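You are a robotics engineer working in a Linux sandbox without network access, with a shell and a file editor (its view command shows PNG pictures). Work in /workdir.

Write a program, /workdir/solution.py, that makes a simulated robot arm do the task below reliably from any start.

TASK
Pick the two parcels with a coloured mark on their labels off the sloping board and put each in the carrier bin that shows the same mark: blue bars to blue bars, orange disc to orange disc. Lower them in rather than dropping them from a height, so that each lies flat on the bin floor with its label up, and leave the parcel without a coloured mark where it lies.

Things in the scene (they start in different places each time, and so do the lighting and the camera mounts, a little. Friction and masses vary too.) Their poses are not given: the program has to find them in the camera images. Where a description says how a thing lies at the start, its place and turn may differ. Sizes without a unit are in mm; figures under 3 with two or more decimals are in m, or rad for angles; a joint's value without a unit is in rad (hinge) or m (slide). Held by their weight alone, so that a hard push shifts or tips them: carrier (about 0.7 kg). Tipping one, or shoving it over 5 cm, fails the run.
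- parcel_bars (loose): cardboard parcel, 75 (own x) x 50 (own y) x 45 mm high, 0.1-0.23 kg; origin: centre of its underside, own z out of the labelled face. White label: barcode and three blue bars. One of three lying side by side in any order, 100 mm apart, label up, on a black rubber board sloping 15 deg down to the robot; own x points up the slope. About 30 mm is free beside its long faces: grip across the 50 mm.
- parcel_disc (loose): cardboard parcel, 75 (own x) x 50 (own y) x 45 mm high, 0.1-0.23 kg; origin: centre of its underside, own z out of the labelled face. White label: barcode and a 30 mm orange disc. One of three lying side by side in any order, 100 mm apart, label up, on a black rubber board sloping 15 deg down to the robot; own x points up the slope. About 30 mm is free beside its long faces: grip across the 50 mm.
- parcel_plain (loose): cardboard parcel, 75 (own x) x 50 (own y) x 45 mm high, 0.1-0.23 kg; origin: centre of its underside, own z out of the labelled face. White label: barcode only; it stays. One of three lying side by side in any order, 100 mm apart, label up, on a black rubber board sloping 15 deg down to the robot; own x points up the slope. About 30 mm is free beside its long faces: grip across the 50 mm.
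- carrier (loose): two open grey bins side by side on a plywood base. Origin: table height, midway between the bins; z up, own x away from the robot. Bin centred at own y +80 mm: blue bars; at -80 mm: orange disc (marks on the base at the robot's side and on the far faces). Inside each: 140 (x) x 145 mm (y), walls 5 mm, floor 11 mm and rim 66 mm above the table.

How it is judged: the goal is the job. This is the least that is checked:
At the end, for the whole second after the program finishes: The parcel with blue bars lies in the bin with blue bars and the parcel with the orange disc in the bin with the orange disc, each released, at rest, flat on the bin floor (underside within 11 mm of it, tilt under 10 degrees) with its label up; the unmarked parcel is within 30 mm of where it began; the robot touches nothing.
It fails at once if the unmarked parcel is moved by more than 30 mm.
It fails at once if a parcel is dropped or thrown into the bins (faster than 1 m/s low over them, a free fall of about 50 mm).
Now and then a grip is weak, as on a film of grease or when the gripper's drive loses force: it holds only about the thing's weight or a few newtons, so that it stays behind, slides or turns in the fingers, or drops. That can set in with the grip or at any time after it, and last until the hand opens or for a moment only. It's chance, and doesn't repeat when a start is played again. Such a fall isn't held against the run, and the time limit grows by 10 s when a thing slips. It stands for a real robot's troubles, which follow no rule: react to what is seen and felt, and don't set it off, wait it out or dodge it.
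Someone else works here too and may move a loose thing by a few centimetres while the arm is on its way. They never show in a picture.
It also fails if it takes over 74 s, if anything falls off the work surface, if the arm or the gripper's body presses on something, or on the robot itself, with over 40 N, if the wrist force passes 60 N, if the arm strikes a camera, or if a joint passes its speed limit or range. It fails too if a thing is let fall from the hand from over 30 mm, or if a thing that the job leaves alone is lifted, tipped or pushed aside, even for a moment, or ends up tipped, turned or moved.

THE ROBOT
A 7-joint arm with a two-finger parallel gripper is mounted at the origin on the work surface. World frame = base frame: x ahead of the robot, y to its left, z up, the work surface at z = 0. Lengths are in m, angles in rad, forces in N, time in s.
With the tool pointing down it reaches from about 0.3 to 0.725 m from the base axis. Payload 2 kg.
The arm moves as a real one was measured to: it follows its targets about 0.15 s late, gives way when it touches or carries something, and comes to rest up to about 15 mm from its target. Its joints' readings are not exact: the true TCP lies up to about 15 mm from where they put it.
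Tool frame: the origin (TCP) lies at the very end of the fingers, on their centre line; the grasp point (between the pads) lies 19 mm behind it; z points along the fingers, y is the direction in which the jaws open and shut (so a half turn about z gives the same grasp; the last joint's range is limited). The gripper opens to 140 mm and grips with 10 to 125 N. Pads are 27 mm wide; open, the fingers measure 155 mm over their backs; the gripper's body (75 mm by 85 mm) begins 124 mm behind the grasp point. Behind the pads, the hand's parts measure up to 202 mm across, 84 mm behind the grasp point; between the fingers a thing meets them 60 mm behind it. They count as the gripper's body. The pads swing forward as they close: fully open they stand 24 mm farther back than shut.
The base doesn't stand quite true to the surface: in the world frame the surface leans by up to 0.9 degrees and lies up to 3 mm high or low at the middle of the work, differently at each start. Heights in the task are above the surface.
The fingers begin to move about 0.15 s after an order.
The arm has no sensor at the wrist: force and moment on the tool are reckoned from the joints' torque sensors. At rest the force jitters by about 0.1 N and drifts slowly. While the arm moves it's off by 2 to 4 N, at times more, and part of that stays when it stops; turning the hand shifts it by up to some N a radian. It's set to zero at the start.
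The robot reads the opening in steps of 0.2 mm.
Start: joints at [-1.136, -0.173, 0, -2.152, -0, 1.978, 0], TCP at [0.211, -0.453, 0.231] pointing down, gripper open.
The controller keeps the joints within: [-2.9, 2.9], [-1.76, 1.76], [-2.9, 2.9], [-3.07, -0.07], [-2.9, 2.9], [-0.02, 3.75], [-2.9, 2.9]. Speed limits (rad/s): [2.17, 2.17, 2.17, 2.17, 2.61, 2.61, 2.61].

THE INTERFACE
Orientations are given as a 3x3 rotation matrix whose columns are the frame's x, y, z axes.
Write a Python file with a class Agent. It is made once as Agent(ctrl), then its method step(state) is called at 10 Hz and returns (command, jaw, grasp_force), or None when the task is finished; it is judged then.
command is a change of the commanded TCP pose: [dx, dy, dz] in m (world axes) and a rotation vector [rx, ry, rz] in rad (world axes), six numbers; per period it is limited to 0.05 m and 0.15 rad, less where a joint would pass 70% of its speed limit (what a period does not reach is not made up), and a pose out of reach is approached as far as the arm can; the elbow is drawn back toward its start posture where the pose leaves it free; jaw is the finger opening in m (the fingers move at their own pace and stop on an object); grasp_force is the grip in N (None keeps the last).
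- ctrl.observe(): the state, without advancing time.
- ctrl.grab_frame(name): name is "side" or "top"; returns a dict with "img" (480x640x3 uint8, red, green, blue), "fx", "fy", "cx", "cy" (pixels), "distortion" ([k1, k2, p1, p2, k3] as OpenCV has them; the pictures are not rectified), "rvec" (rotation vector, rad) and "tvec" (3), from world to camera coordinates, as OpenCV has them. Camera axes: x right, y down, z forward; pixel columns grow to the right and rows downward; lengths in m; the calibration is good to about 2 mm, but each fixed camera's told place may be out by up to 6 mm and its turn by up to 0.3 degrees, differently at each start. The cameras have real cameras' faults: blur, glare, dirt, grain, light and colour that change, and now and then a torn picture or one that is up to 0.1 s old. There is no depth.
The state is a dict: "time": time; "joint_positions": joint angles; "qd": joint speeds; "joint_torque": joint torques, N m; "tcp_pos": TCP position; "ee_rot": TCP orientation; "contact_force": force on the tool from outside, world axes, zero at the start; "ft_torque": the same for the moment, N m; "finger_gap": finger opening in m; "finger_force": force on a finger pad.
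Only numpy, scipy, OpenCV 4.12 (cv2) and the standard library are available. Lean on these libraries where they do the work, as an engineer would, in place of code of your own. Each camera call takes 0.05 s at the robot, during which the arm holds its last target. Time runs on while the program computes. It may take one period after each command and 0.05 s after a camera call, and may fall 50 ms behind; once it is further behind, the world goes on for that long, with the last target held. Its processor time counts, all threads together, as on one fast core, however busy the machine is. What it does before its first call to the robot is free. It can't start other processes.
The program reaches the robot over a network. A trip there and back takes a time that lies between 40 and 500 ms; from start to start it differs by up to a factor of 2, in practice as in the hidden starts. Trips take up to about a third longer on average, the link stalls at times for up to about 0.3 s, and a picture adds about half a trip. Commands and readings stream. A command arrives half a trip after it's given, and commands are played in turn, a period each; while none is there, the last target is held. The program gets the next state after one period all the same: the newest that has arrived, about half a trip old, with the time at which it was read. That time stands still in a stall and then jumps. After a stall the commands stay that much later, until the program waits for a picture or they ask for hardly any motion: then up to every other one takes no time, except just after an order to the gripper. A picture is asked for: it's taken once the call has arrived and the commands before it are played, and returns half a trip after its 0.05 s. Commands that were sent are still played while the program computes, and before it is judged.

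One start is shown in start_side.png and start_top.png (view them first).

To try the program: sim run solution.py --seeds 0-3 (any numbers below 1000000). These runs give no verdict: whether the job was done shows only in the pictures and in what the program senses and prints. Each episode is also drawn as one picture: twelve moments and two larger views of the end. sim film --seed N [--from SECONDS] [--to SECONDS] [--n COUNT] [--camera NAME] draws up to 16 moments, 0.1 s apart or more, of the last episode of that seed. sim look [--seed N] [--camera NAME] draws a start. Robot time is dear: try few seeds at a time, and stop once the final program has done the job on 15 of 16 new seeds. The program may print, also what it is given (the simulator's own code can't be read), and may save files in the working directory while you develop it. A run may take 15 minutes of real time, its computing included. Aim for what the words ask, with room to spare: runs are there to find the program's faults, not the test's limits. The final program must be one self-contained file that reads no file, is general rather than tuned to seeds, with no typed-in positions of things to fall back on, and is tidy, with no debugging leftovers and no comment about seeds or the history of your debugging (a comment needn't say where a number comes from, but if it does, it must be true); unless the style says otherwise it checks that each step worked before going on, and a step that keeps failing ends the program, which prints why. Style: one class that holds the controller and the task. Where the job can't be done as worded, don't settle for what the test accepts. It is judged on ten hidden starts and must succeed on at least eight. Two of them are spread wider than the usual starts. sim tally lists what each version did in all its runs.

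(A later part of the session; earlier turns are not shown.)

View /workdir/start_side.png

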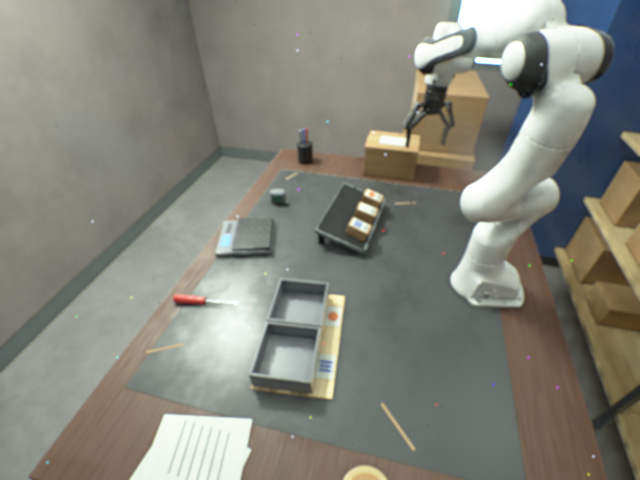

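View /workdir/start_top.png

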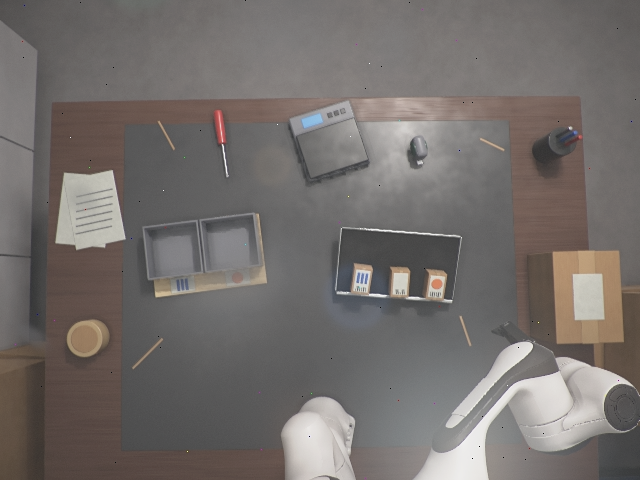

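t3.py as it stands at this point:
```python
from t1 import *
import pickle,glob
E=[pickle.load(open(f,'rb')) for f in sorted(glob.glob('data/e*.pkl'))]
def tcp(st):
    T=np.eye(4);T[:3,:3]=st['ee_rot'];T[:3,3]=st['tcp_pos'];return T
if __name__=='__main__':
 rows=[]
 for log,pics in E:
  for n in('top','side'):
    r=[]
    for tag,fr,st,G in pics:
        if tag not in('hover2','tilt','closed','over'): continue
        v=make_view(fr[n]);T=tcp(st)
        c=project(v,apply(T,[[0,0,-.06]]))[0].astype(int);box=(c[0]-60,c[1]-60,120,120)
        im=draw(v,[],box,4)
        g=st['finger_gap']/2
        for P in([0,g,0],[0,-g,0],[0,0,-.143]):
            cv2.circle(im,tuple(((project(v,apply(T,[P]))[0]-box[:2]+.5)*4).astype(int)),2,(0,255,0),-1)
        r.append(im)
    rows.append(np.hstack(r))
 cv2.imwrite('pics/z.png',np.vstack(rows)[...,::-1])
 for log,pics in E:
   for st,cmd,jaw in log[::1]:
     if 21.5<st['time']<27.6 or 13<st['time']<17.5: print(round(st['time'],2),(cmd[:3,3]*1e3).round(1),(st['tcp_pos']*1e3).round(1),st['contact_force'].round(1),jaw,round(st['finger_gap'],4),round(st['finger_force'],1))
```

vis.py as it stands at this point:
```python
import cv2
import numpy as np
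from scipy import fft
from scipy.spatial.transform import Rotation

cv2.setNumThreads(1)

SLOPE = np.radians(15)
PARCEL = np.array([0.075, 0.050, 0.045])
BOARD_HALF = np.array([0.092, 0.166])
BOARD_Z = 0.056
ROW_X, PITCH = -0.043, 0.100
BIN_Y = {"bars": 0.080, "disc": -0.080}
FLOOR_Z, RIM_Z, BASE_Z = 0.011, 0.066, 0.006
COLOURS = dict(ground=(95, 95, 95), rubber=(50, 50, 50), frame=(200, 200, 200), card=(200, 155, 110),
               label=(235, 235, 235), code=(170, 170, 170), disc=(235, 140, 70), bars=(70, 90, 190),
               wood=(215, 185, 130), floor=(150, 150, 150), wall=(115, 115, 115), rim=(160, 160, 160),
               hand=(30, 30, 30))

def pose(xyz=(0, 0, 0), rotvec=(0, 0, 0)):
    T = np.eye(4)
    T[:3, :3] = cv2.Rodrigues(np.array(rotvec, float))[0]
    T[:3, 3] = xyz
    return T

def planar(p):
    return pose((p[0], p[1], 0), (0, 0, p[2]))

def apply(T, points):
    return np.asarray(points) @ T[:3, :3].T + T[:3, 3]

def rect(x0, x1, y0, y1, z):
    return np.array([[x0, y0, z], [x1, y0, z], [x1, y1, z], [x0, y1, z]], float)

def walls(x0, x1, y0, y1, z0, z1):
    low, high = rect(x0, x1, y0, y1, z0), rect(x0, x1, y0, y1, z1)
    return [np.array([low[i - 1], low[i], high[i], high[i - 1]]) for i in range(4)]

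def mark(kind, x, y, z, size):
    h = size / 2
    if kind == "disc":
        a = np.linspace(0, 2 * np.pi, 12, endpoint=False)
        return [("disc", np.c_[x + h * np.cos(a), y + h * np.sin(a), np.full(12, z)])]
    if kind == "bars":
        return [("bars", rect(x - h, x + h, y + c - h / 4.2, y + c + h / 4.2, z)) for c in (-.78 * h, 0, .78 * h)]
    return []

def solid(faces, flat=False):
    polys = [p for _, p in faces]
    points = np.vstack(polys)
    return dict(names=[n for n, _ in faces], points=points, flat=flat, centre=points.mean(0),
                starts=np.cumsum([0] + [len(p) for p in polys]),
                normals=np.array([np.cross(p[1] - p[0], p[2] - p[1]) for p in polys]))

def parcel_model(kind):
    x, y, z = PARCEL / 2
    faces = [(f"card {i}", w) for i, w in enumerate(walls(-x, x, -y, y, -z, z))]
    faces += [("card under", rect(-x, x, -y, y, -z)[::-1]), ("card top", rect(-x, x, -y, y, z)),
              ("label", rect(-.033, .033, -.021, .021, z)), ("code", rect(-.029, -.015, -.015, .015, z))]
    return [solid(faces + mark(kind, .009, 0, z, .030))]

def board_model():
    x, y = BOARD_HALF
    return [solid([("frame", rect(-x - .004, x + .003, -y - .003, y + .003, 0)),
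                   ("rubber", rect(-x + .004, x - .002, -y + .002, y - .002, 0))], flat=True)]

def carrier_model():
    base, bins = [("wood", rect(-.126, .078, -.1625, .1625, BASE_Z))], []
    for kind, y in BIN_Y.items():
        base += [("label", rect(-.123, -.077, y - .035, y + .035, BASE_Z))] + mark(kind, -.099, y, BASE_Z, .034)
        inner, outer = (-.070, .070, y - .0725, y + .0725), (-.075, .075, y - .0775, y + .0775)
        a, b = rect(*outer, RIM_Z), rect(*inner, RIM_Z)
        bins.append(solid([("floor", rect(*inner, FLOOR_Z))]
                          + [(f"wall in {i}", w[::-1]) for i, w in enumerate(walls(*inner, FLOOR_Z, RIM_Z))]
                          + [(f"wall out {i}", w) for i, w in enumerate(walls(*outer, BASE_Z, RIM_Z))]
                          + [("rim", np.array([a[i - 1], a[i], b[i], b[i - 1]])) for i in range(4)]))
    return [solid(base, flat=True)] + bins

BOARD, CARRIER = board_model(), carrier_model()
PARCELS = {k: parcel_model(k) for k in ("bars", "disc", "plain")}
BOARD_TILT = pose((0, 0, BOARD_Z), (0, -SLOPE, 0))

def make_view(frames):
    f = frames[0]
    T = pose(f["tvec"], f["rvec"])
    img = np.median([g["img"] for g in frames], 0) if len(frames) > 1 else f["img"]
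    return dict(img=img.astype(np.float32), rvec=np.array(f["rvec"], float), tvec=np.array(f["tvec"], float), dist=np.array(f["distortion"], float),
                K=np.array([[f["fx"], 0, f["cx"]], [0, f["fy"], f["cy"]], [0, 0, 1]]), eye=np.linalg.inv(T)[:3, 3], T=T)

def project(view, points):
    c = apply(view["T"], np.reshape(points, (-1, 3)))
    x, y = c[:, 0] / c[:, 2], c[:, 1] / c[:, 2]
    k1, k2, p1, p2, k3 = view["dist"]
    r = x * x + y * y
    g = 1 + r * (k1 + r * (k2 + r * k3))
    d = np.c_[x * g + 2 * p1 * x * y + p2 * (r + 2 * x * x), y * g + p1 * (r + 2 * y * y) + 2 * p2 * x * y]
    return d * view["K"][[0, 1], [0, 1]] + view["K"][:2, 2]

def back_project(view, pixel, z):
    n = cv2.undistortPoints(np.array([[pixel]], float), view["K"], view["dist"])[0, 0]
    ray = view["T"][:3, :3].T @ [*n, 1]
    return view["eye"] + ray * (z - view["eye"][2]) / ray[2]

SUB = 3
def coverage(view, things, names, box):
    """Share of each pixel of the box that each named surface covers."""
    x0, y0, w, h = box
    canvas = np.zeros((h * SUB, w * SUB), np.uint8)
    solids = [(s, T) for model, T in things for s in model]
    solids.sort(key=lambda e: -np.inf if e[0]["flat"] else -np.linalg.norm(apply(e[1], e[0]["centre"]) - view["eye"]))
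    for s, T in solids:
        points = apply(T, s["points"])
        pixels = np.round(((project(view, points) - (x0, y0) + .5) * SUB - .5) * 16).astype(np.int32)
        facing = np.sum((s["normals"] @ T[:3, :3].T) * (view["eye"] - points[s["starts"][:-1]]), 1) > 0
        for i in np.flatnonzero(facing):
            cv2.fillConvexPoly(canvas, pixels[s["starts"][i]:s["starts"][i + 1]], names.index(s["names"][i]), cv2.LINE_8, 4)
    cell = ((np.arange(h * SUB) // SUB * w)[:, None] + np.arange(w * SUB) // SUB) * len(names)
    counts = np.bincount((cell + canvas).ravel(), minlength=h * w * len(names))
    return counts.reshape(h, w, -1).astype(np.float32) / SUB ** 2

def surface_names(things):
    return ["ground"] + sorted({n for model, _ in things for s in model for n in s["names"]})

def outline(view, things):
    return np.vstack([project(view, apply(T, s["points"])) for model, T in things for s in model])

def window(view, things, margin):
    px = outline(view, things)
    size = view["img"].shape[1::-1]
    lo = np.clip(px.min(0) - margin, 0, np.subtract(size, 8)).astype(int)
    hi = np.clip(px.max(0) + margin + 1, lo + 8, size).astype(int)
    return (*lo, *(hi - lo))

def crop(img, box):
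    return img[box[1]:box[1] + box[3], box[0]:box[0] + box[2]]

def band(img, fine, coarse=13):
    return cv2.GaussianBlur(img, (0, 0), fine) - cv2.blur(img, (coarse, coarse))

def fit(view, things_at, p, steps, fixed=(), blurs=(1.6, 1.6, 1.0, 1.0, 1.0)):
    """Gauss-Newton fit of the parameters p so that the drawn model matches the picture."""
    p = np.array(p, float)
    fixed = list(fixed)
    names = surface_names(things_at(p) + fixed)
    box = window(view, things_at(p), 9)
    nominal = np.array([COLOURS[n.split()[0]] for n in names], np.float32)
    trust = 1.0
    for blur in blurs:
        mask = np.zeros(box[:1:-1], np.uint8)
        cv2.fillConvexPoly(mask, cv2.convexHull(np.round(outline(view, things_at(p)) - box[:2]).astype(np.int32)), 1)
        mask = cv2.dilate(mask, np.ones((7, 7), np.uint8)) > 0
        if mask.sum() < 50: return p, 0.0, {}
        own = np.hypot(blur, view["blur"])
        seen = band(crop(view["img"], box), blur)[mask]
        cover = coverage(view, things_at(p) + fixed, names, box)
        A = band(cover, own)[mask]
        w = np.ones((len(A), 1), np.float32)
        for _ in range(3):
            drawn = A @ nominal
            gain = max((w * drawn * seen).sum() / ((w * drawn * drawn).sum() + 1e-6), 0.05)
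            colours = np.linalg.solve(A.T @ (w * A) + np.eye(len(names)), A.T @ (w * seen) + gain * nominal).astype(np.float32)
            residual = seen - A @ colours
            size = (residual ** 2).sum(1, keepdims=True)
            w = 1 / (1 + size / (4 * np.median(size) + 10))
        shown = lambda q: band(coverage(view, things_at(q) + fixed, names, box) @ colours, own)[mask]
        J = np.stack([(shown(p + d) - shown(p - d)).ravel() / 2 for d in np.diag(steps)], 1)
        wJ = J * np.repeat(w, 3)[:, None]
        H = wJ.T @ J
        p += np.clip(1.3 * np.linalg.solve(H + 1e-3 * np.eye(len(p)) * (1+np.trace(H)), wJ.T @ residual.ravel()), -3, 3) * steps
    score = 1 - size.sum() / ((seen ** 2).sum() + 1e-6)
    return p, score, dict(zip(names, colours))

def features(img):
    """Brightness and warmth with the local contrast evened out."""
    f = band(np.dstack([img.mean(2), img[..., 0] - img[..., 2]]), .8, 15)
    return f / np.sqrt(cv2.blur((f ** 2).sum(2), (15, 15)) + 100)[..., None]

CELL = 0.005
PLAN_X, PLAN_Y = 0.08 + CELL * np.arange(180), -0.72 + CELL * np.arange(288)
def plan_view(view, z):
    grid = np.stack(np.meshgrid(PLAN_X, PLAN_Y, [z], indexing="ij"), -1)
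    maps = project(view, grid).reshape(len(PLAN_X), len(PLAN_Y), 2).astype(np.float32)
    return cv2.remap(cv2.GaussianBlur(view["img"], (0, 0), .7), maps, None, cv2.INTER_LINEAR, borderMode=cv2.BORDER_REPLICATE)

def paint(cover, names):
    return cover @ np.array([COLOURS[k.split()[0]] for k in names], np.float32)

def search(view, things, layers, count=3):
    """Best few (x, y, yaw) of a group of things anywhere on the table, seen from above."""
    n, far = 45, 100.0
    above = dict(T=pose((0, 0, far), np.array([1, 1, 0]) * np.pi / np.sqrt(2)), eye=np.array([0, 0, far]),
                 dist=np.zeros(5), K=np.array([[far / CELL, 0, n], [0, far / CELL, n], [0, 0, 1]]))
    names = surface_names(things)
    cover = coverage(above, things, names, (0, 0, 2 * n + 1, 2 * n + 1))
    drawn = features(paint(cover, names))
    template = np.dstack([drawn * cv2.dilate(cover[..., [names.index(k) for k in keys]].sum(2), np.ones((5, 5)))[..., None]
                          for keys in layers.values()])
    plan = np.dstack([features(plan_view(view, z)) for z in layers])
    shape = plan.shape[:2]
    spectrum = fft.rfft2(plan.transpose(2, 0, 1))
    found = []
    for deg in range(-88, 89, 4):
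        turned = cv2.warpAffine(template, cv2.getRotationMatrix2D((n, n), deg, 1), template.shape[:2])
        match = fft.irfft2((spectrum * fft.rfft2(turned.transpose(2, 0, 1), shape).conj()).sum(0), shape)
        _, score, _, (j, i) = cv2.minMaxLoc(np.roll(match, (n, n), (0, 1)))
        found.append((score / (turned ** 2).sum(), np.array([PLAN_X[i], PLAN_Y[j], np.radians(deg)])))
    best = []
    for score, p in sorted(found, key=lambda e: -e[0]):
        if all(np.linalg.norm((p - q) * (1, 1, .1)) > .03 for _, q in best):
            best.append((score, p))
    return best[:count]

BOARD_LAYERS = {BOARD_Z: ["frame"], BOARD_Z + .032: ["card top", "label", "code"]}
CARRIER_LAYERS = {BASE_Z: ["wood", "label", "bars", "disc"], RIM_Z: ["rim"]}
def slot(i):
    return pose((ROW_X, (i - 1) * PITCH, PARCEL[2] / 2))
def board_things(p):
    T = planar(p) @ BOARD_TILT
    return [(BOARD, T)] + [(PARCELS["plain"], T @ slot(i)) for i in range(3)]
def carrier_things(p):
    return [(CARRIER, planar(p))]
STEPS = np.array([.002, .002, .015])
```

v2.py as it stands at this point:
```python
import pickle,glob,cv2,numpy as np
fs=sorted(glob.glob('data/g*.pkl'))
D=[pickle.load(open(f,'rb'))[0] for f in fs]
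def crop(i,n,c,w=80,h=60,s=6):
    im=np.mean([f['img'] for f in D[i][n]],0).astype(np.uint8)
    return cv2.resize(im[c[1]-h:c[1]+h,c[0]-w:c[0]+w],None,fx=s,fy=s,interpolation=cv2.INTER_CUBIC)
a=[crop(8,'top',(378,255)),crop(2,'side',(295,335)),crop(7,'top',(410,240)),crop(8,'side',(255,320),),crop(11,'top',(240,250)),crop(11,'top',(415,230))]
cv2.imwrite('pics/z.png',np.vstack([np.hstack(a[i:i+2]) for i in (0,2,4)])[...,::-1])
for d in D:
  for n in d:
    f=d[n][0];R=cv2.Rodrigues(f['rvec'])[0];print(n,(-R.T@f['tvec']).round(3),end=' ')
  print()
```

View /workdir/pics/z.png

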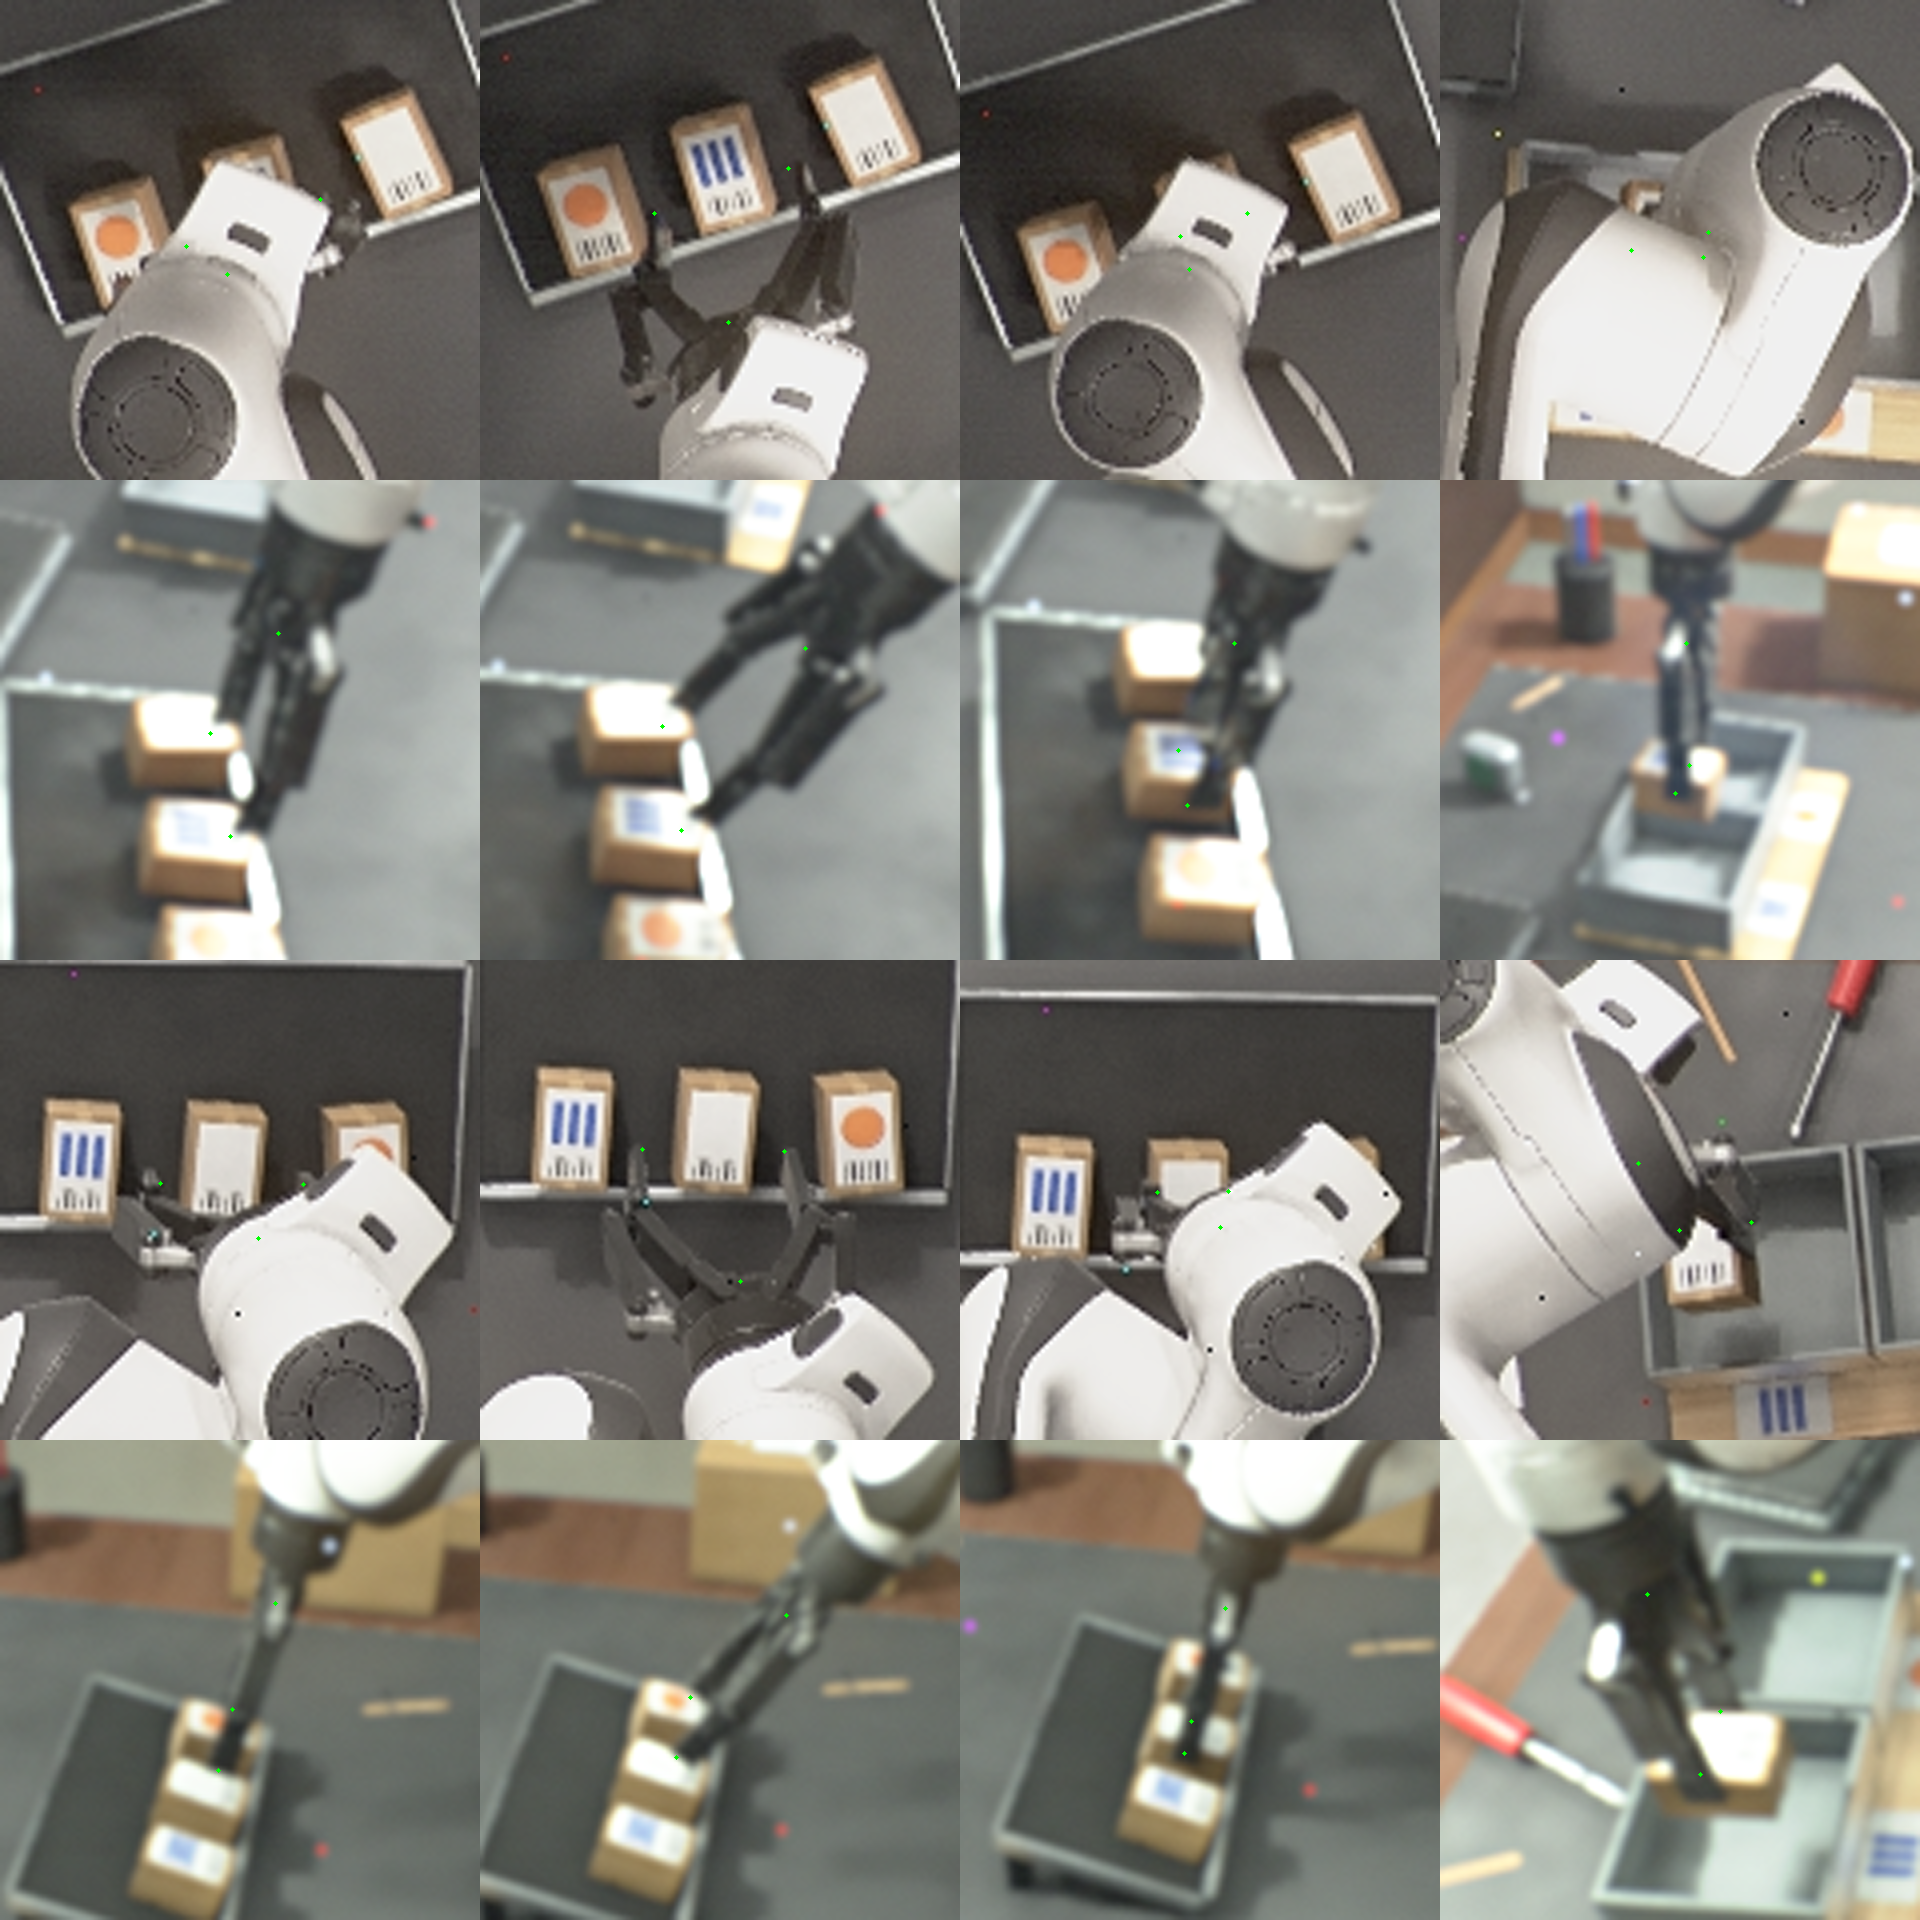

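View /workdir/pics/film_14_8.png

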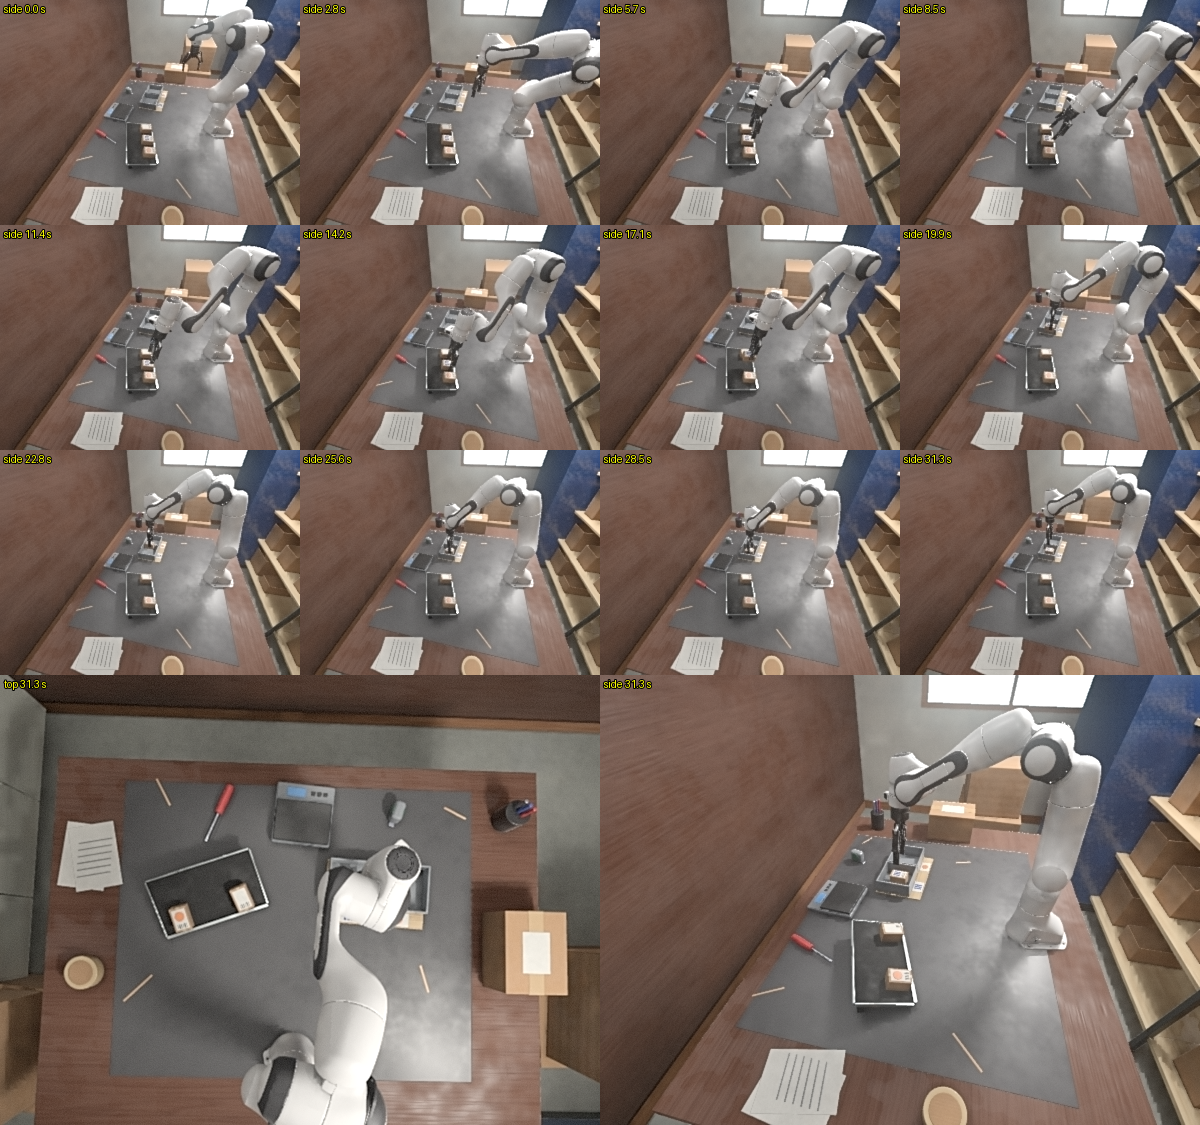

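```bash
cd /workdir; python3 - <<'E'
s=open('vis.py').read()
a=s.index('def fit('); b=s.index('def features')
s=s[:a]+'''def fit(views, things_at, p, steps, fixed=(), blurs=(2.0, 1.5, 1.0, 1.0), backdrop=False):
    """Gauss-Newton fit of parameters p so that the drawn things match the pictures."""
    p, fixed = np.array(p, float), list(fixed)
    for blur in blurs:
        terms = [compare(v, things_at, p, steps, fixed, blur, backdrop) for v in views]
        H, g = sum(t[0] for t in terms), sum(t[1] for t in terms)
        p += np.clip(1.3 * np.linalg.solve(H + 1e-3 * (1 + np.trace(H)) * np.eye(len(p)), g), -3, 3) * steps
    return p, [t[2] for t in terms]

def compare(view, things_at, p, steps, fixed, blur, backdrop):
    things = things_at(p)
    names = surface_names(things + fixed)
    box = window(view, things, 9)
    cover = coverage(view, things + fixed, names, box)
    mask = np.zeros(box[:1:-1], np.uint8)
    for piece in outlines(view, things):
        cv2.fillConvexPoly(mask, cv2.convexHull(np.round(piece - box[:2]).astype(np.int32)), 1)
    mask = cv2.dilate(mask, np.ones((7, 7), np.uint8)) > 0
    if mask.sum() < 50:
        return np.zeros((len(p), len(p))), np.zeros(len(p)), 0.0
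    img = crop(view["img"], box)
    own = np.hypot(blur, view["blur"])
    nominal = np.array([COLOURS[n.split()[0]] for n in names], np.float32)
    behind = np.zeros_like(img)
    if backdrop:
        behind = crop(view["empty"], box)
        behind = behind * np.median((img + 5) / (behind + 5), (0, 1), keepdims=True) if cover[..., 0].mean() < .1 else behind * np.median(((img + 5) / (behind + 5))[cover[..., 0] > .9], 0)
        img = img - behind
    soft = lambda c: cv2.GaussianBlur(c, (0, 0), view["blur"])
    def hidden(c): return (1 - soft(c[..., 0]))[..., None] * behind
    seen = band(img, blur)[mask]
    target = seen + band(hidden(cover), blur)[mask]
    A = band(cover, own)[mask]
    w = np.ones((len(A), 1), np.float32)
    stiff = 1.0 if blur < 1.8 else 20.0
    for _ in range(3):
        drawn = A @ nominal
        gain = max((w * drawn * target).sum() / ((w * drawn * drawn).sum() + 1e-6), 0.05)
        colours = np.linalg.solve(A.T @ (w * A) + stiff * np.eye(len(names)), A.T @ (w * target) + stiff * gain * nominal).astype(np.float32)
        residual = target - A @ colours
        size = (residual ** 2).sum(1, keepdims=True)
        scale = 4 * np.median(size) + 10
        w = 1 / (1 + size / scale)
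    def shown(q):
        c = coverage(view, things_at(q) + fixed, names, box)
        return band(soft(c @ colours) - hidden(c), blur)[mask]
    J = np.stack([(shown(p + d) - shown(p - d)).ravel() / 2 for d in np.diag(steps)], 1)
    wJ = J * np.repeat(w, 3)[:, None] / scale
    return wJ.T @ J, wJ.T @ residual.ravel(), float(1 - size.sum() / ((seen ** 2).sum() + 1e-6))

def prism(name, section, half_width):
    """A convex outline in the y-z plane, drawn out along x."""
    ring = cv2.convexHull(np.array(section, np.float32))[:, 0]
    a, b = (np.c_[np.full(len(ring), x), ring] for x in (-half_width, half_width))
    return solid([(name + " flat", b), (name + " flat", a[::-1])]
                 + [(name + " edge", np.array([a[i - 1], a[i], b[i], b[i - 1]])) for i in range(len(ring))])

def bar(a, b, radius):
    along = (b - a) / np.linalg.norm(b - a) * radius
    across = along[::-1] * (1, -1)
    return [a - along / 2 + across, a - along / 2 - across, b + along / 2 + across, b + along / 2 - across]

def hand_model(gap):
    s = (gap / 2 - .0036) / .1
    along = np.array([s, np.sqrt(1 - s * s)])
    outer, inner = np.array([.0306, -.178]), np.array([.0127, -.1716])
    elbow = outer + .018 * along + .026 * along[::-1] * (1, -1)
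    end = outer + .1 * along
    y, z = gap / 2, end[1]
    pieces = [("hand", [(y, z + .013), (y + .0075, z + .013), (y + .0075, z + .078), (y, z + .078)], .0135),
              ("hand", [(y + .003, z), end + (.004, -.005), end + (.005, .003), (y + .009, z + .04), (y + .003, z + .04)], .0135),
              ("hand", bar(inner, inner + .1 * along, .005), .0175),
              ("hand", bar(elbow, end, .006), .0135),
              ("metal", bar(outer, elbow, .006), .0105)]
    return [prism(n, np.array(section) * (side, 1), w) for n, section, w in pieces for side in (-1, 1)]

def palm_model():
    return [prism("hand", [(-.0425, -.19), (-.0425, -.165), (-.02, -.143), (.02, -.143), (.0425, -.165), (.0425, -.19), (.036, -.235), (-.036, -.235)], .032)]
PALM = palm_model()

'''+s[b:]
s=s.replace('''def outline(view, things):
    return np.vstack([project(view, apply(T, s["points"])) for model, T in things for s in model])''','''def outlines(view, things):
    return [project(view, apply(T, s["points"])) for model, T in things for s in model]''').replace("px = outline(view, things)","px = np.vstack(outlines(view, things))").replace("hand=(30, 30, 30)","hand=(35, 35, 35), metal=(130, 130, 130)")
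open('vis.py','w').write(s)
E
cat > t4.py <<'E'
from t3 import *
rows=[]
for log,pics in E:
  V0={n:make_view(pics[0][1][n]) for n in('top','side')}; V0['top']['blur']=.5;V0['side']['blur']=1.1
  obj=[];pix=[]
  for th,L in((board_things,BOARD_LAYERS),(carrier_things,CARRIER_LAYERS)):
    p,s=fit([V0['top']],th,search(V0['top'],th((0,0,0)),L)[0][1],STEPS);q,s2=fit([V0['side']],th,p,STEPS,blurs=(3,2.5,2,1.5,1,1))
    pts=rect(-.08,.08,-.15,.15,.06)
    obj.append(apply(planar(p),pts));pix.append(project(V0['side'],apply(planar(q),pts)));print(p,q-p,s,s2)
  v=V0['side'];_,r,t=cv2.solvePnP(np.vstack(obj),np.vstack(pix),v['K'],v['dist'],v['rvec'].copy(),v['tvec'].copy(),True)
  Ts=pose(t.ravel(),r.ravel())
  print('pnp',np.abs(project(dict(v,T=Ts),np.vstack(obj))-np.vstack(pix)).max(), np.linalg.inv(Ts)[:3,3]-v['eye'])
  for tag,fr,st,G in pics:
    print(tag,st['joint_positions'].round(2))
    if tag not in('tilt','hover2'):continue
    V=[make_view(fr[n]) for n in V0]
    for v,n in zip(V,V0): v['blur']=V0[n]['blur'];v['empty']=V0[n]['img']
    V[1]['T']=Ts
    H=hand_model(st['finger_gap']);T=tcp(st)
    th=lambda e:[(H,pose(e)@T)]
    t0=time.process_time()
    for e0 in([0,0,0],[.008,.008,0],[-.008,-.008,0]):
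      e,s=fit(V,th,e0,np.full(3,.002),blurs=(3,2.5,2,1.5,1,1,1),backdrop=True);print('  ',(e*1e3).round(1),s,time.process_time()-t0)
    if tag=='tilt':
      r=[]
      for v in V:
        c=project(v,apply(T,[[0,0,-.1]]))[0].astype(int);box=(c[0]-50,c[1]-50,100,100)
        v['img']=np.clip(v['img']*1.7,0,255)
        r+=[draw(v,th(e),box,5),draw(v,[],box,5)]
      rows.append(np.hstack(r))
cv2.imwrite('pics/z.png',np.vstack(rows)[...,::-1])
E
python3 t4.py
```

View /workdir/pics/z.png

```text
[0.50563484 0.2771008  0.3471425 ] [-0.00376459 -0.00342785  0.00435972] [0.7326465845108032] [0.7820168137550354]
[ 0.53599345 -0.27277046 -0.06177402] [-0.00391064 -0.00492598  0.00490277] [0.8145553469657898] [0.7609866857528687]
pnp 0.3001953470893568 [ 0.00112664  0.00241013 -0.00137645]
start [-1.14 -0.17 -0.   -2.15 -0.    1.98 -0.  ]
hover [ 0.2  -0.26  0.35 -2.58  0.08  2.59  0.13]
hover2 [ 0.3  -0.25  0.24 -2.58  0.02  2.59  0.17]
   [-6.  -0.1  2.1] [0.414203941822052, 0.4550837278366089] 0.5943815959999998
   [-2.5  4.8  7.6] [0.401694118976593, 0.16889631748199463] 1.1457410250000004
   [-7.7 -1.3  0.7] [0.40138912200927734, 0.48337721824645996] 1.7071049360000004
tilt [ 0.08 -0.37  0.5  -2.96 -0.16  3.26  0.42]
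   [-2.5 -8.6 -2.8] [0.20426642894744873, 0.41950833797454834] 0.5056739039999991
   [-1.7 -3.8  0.8] [0.0704757571220398, 0.3364245891571045] 1.010702898999999
   [-3.5 -8.8 -2. ] [0.21385490894317627, 0.4125955104827881] 1.586663217999999
down [ 0.46 -0.03  0.06 -2.57 -0.11  2.78  0.27]
closed [ 0.48 -0.03  0.05 -2.57 -0.12  2.79  0.27]
lifted [ 0.5  -0.3   0.04 -2.57 -0.1   2.54  0.27]
over [-0.09  0.12 -0.25 -2.06  0.03  2.2  -0.3 ]
placed [-0.3   0.28 -0.05 -2.11  0.03  2.37 -0.3 ]
end [-0.31  0.12 -0.03 -2.05  0.02  2.18 -0.3 ]
[ 0.47581835 -0.13781692  0.01393275] [0.00391357 0.00601723 0.00735612] [0.7683702111244202] [0.7628111839294434]
[0.64366348 0.30699819 0.14347504] [ 0.00476303 -0.00074356 -0.00056425] [0.6438972353935242] [0.694395124912262]
pnp 0.8178395099012619 [0.00421812 0.00559768 0.00172176]
start [-1.14 -0.17  0.   -2.15  0.    1.98 -0.  ]
hover [-0.45 -0.49  0.07 -2.79  0.24  2.52 -0.56]
hover2 [-0.42 -0.49  0.04 -2.78  0.21  2.52 -0.56]
   [-4.1  3.1  3.1] [0.3550986051559448, 0.6212484240531921] 0.4564341709999997
   [-2.5  1.4  0.9] [0.3288501501083374, 0.646919846534729] 0.9373186029999996
   [-9.1  5.5 19.6] [0.4149630665779114, 0.5169235467910767] 1.4362991859999994
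tilt [-0.28 -0.65 -0.07 -3.06  0.84  2.89 -1.13]
   [-6.6  2.   0.6] [0.21799468994140625, 0.6430208683013916] 0.5377413789999999
   [-6.3  1.9  0. ] [0.22422504425048828, 0.6379647850990295] 1.0967386720000007
   [-6.7  2.1  0.5] [0.21720671653747559, 0.6509037017822266] 1.5251141950000004
down [-0.44 -0.22  0.1  -2.73  0.26  2.68 -0.59]
closed [-0.39 -0.22  0.05 -2.73  0.23  2.69 -0.57]
lifted [-0.39 -0.51  0.   -2.71  0.14  2.41 -0.51]
over [ 0.43  0.75  0.18 -1.09 -0.11  1.8   0.45]
placed [ 0.51  0.82  0.05 -1.17 -0.02  1.93  0.42]
end [ 0.52  0.75  0.04 -1.08 -0.01  1.8   0.42]
```

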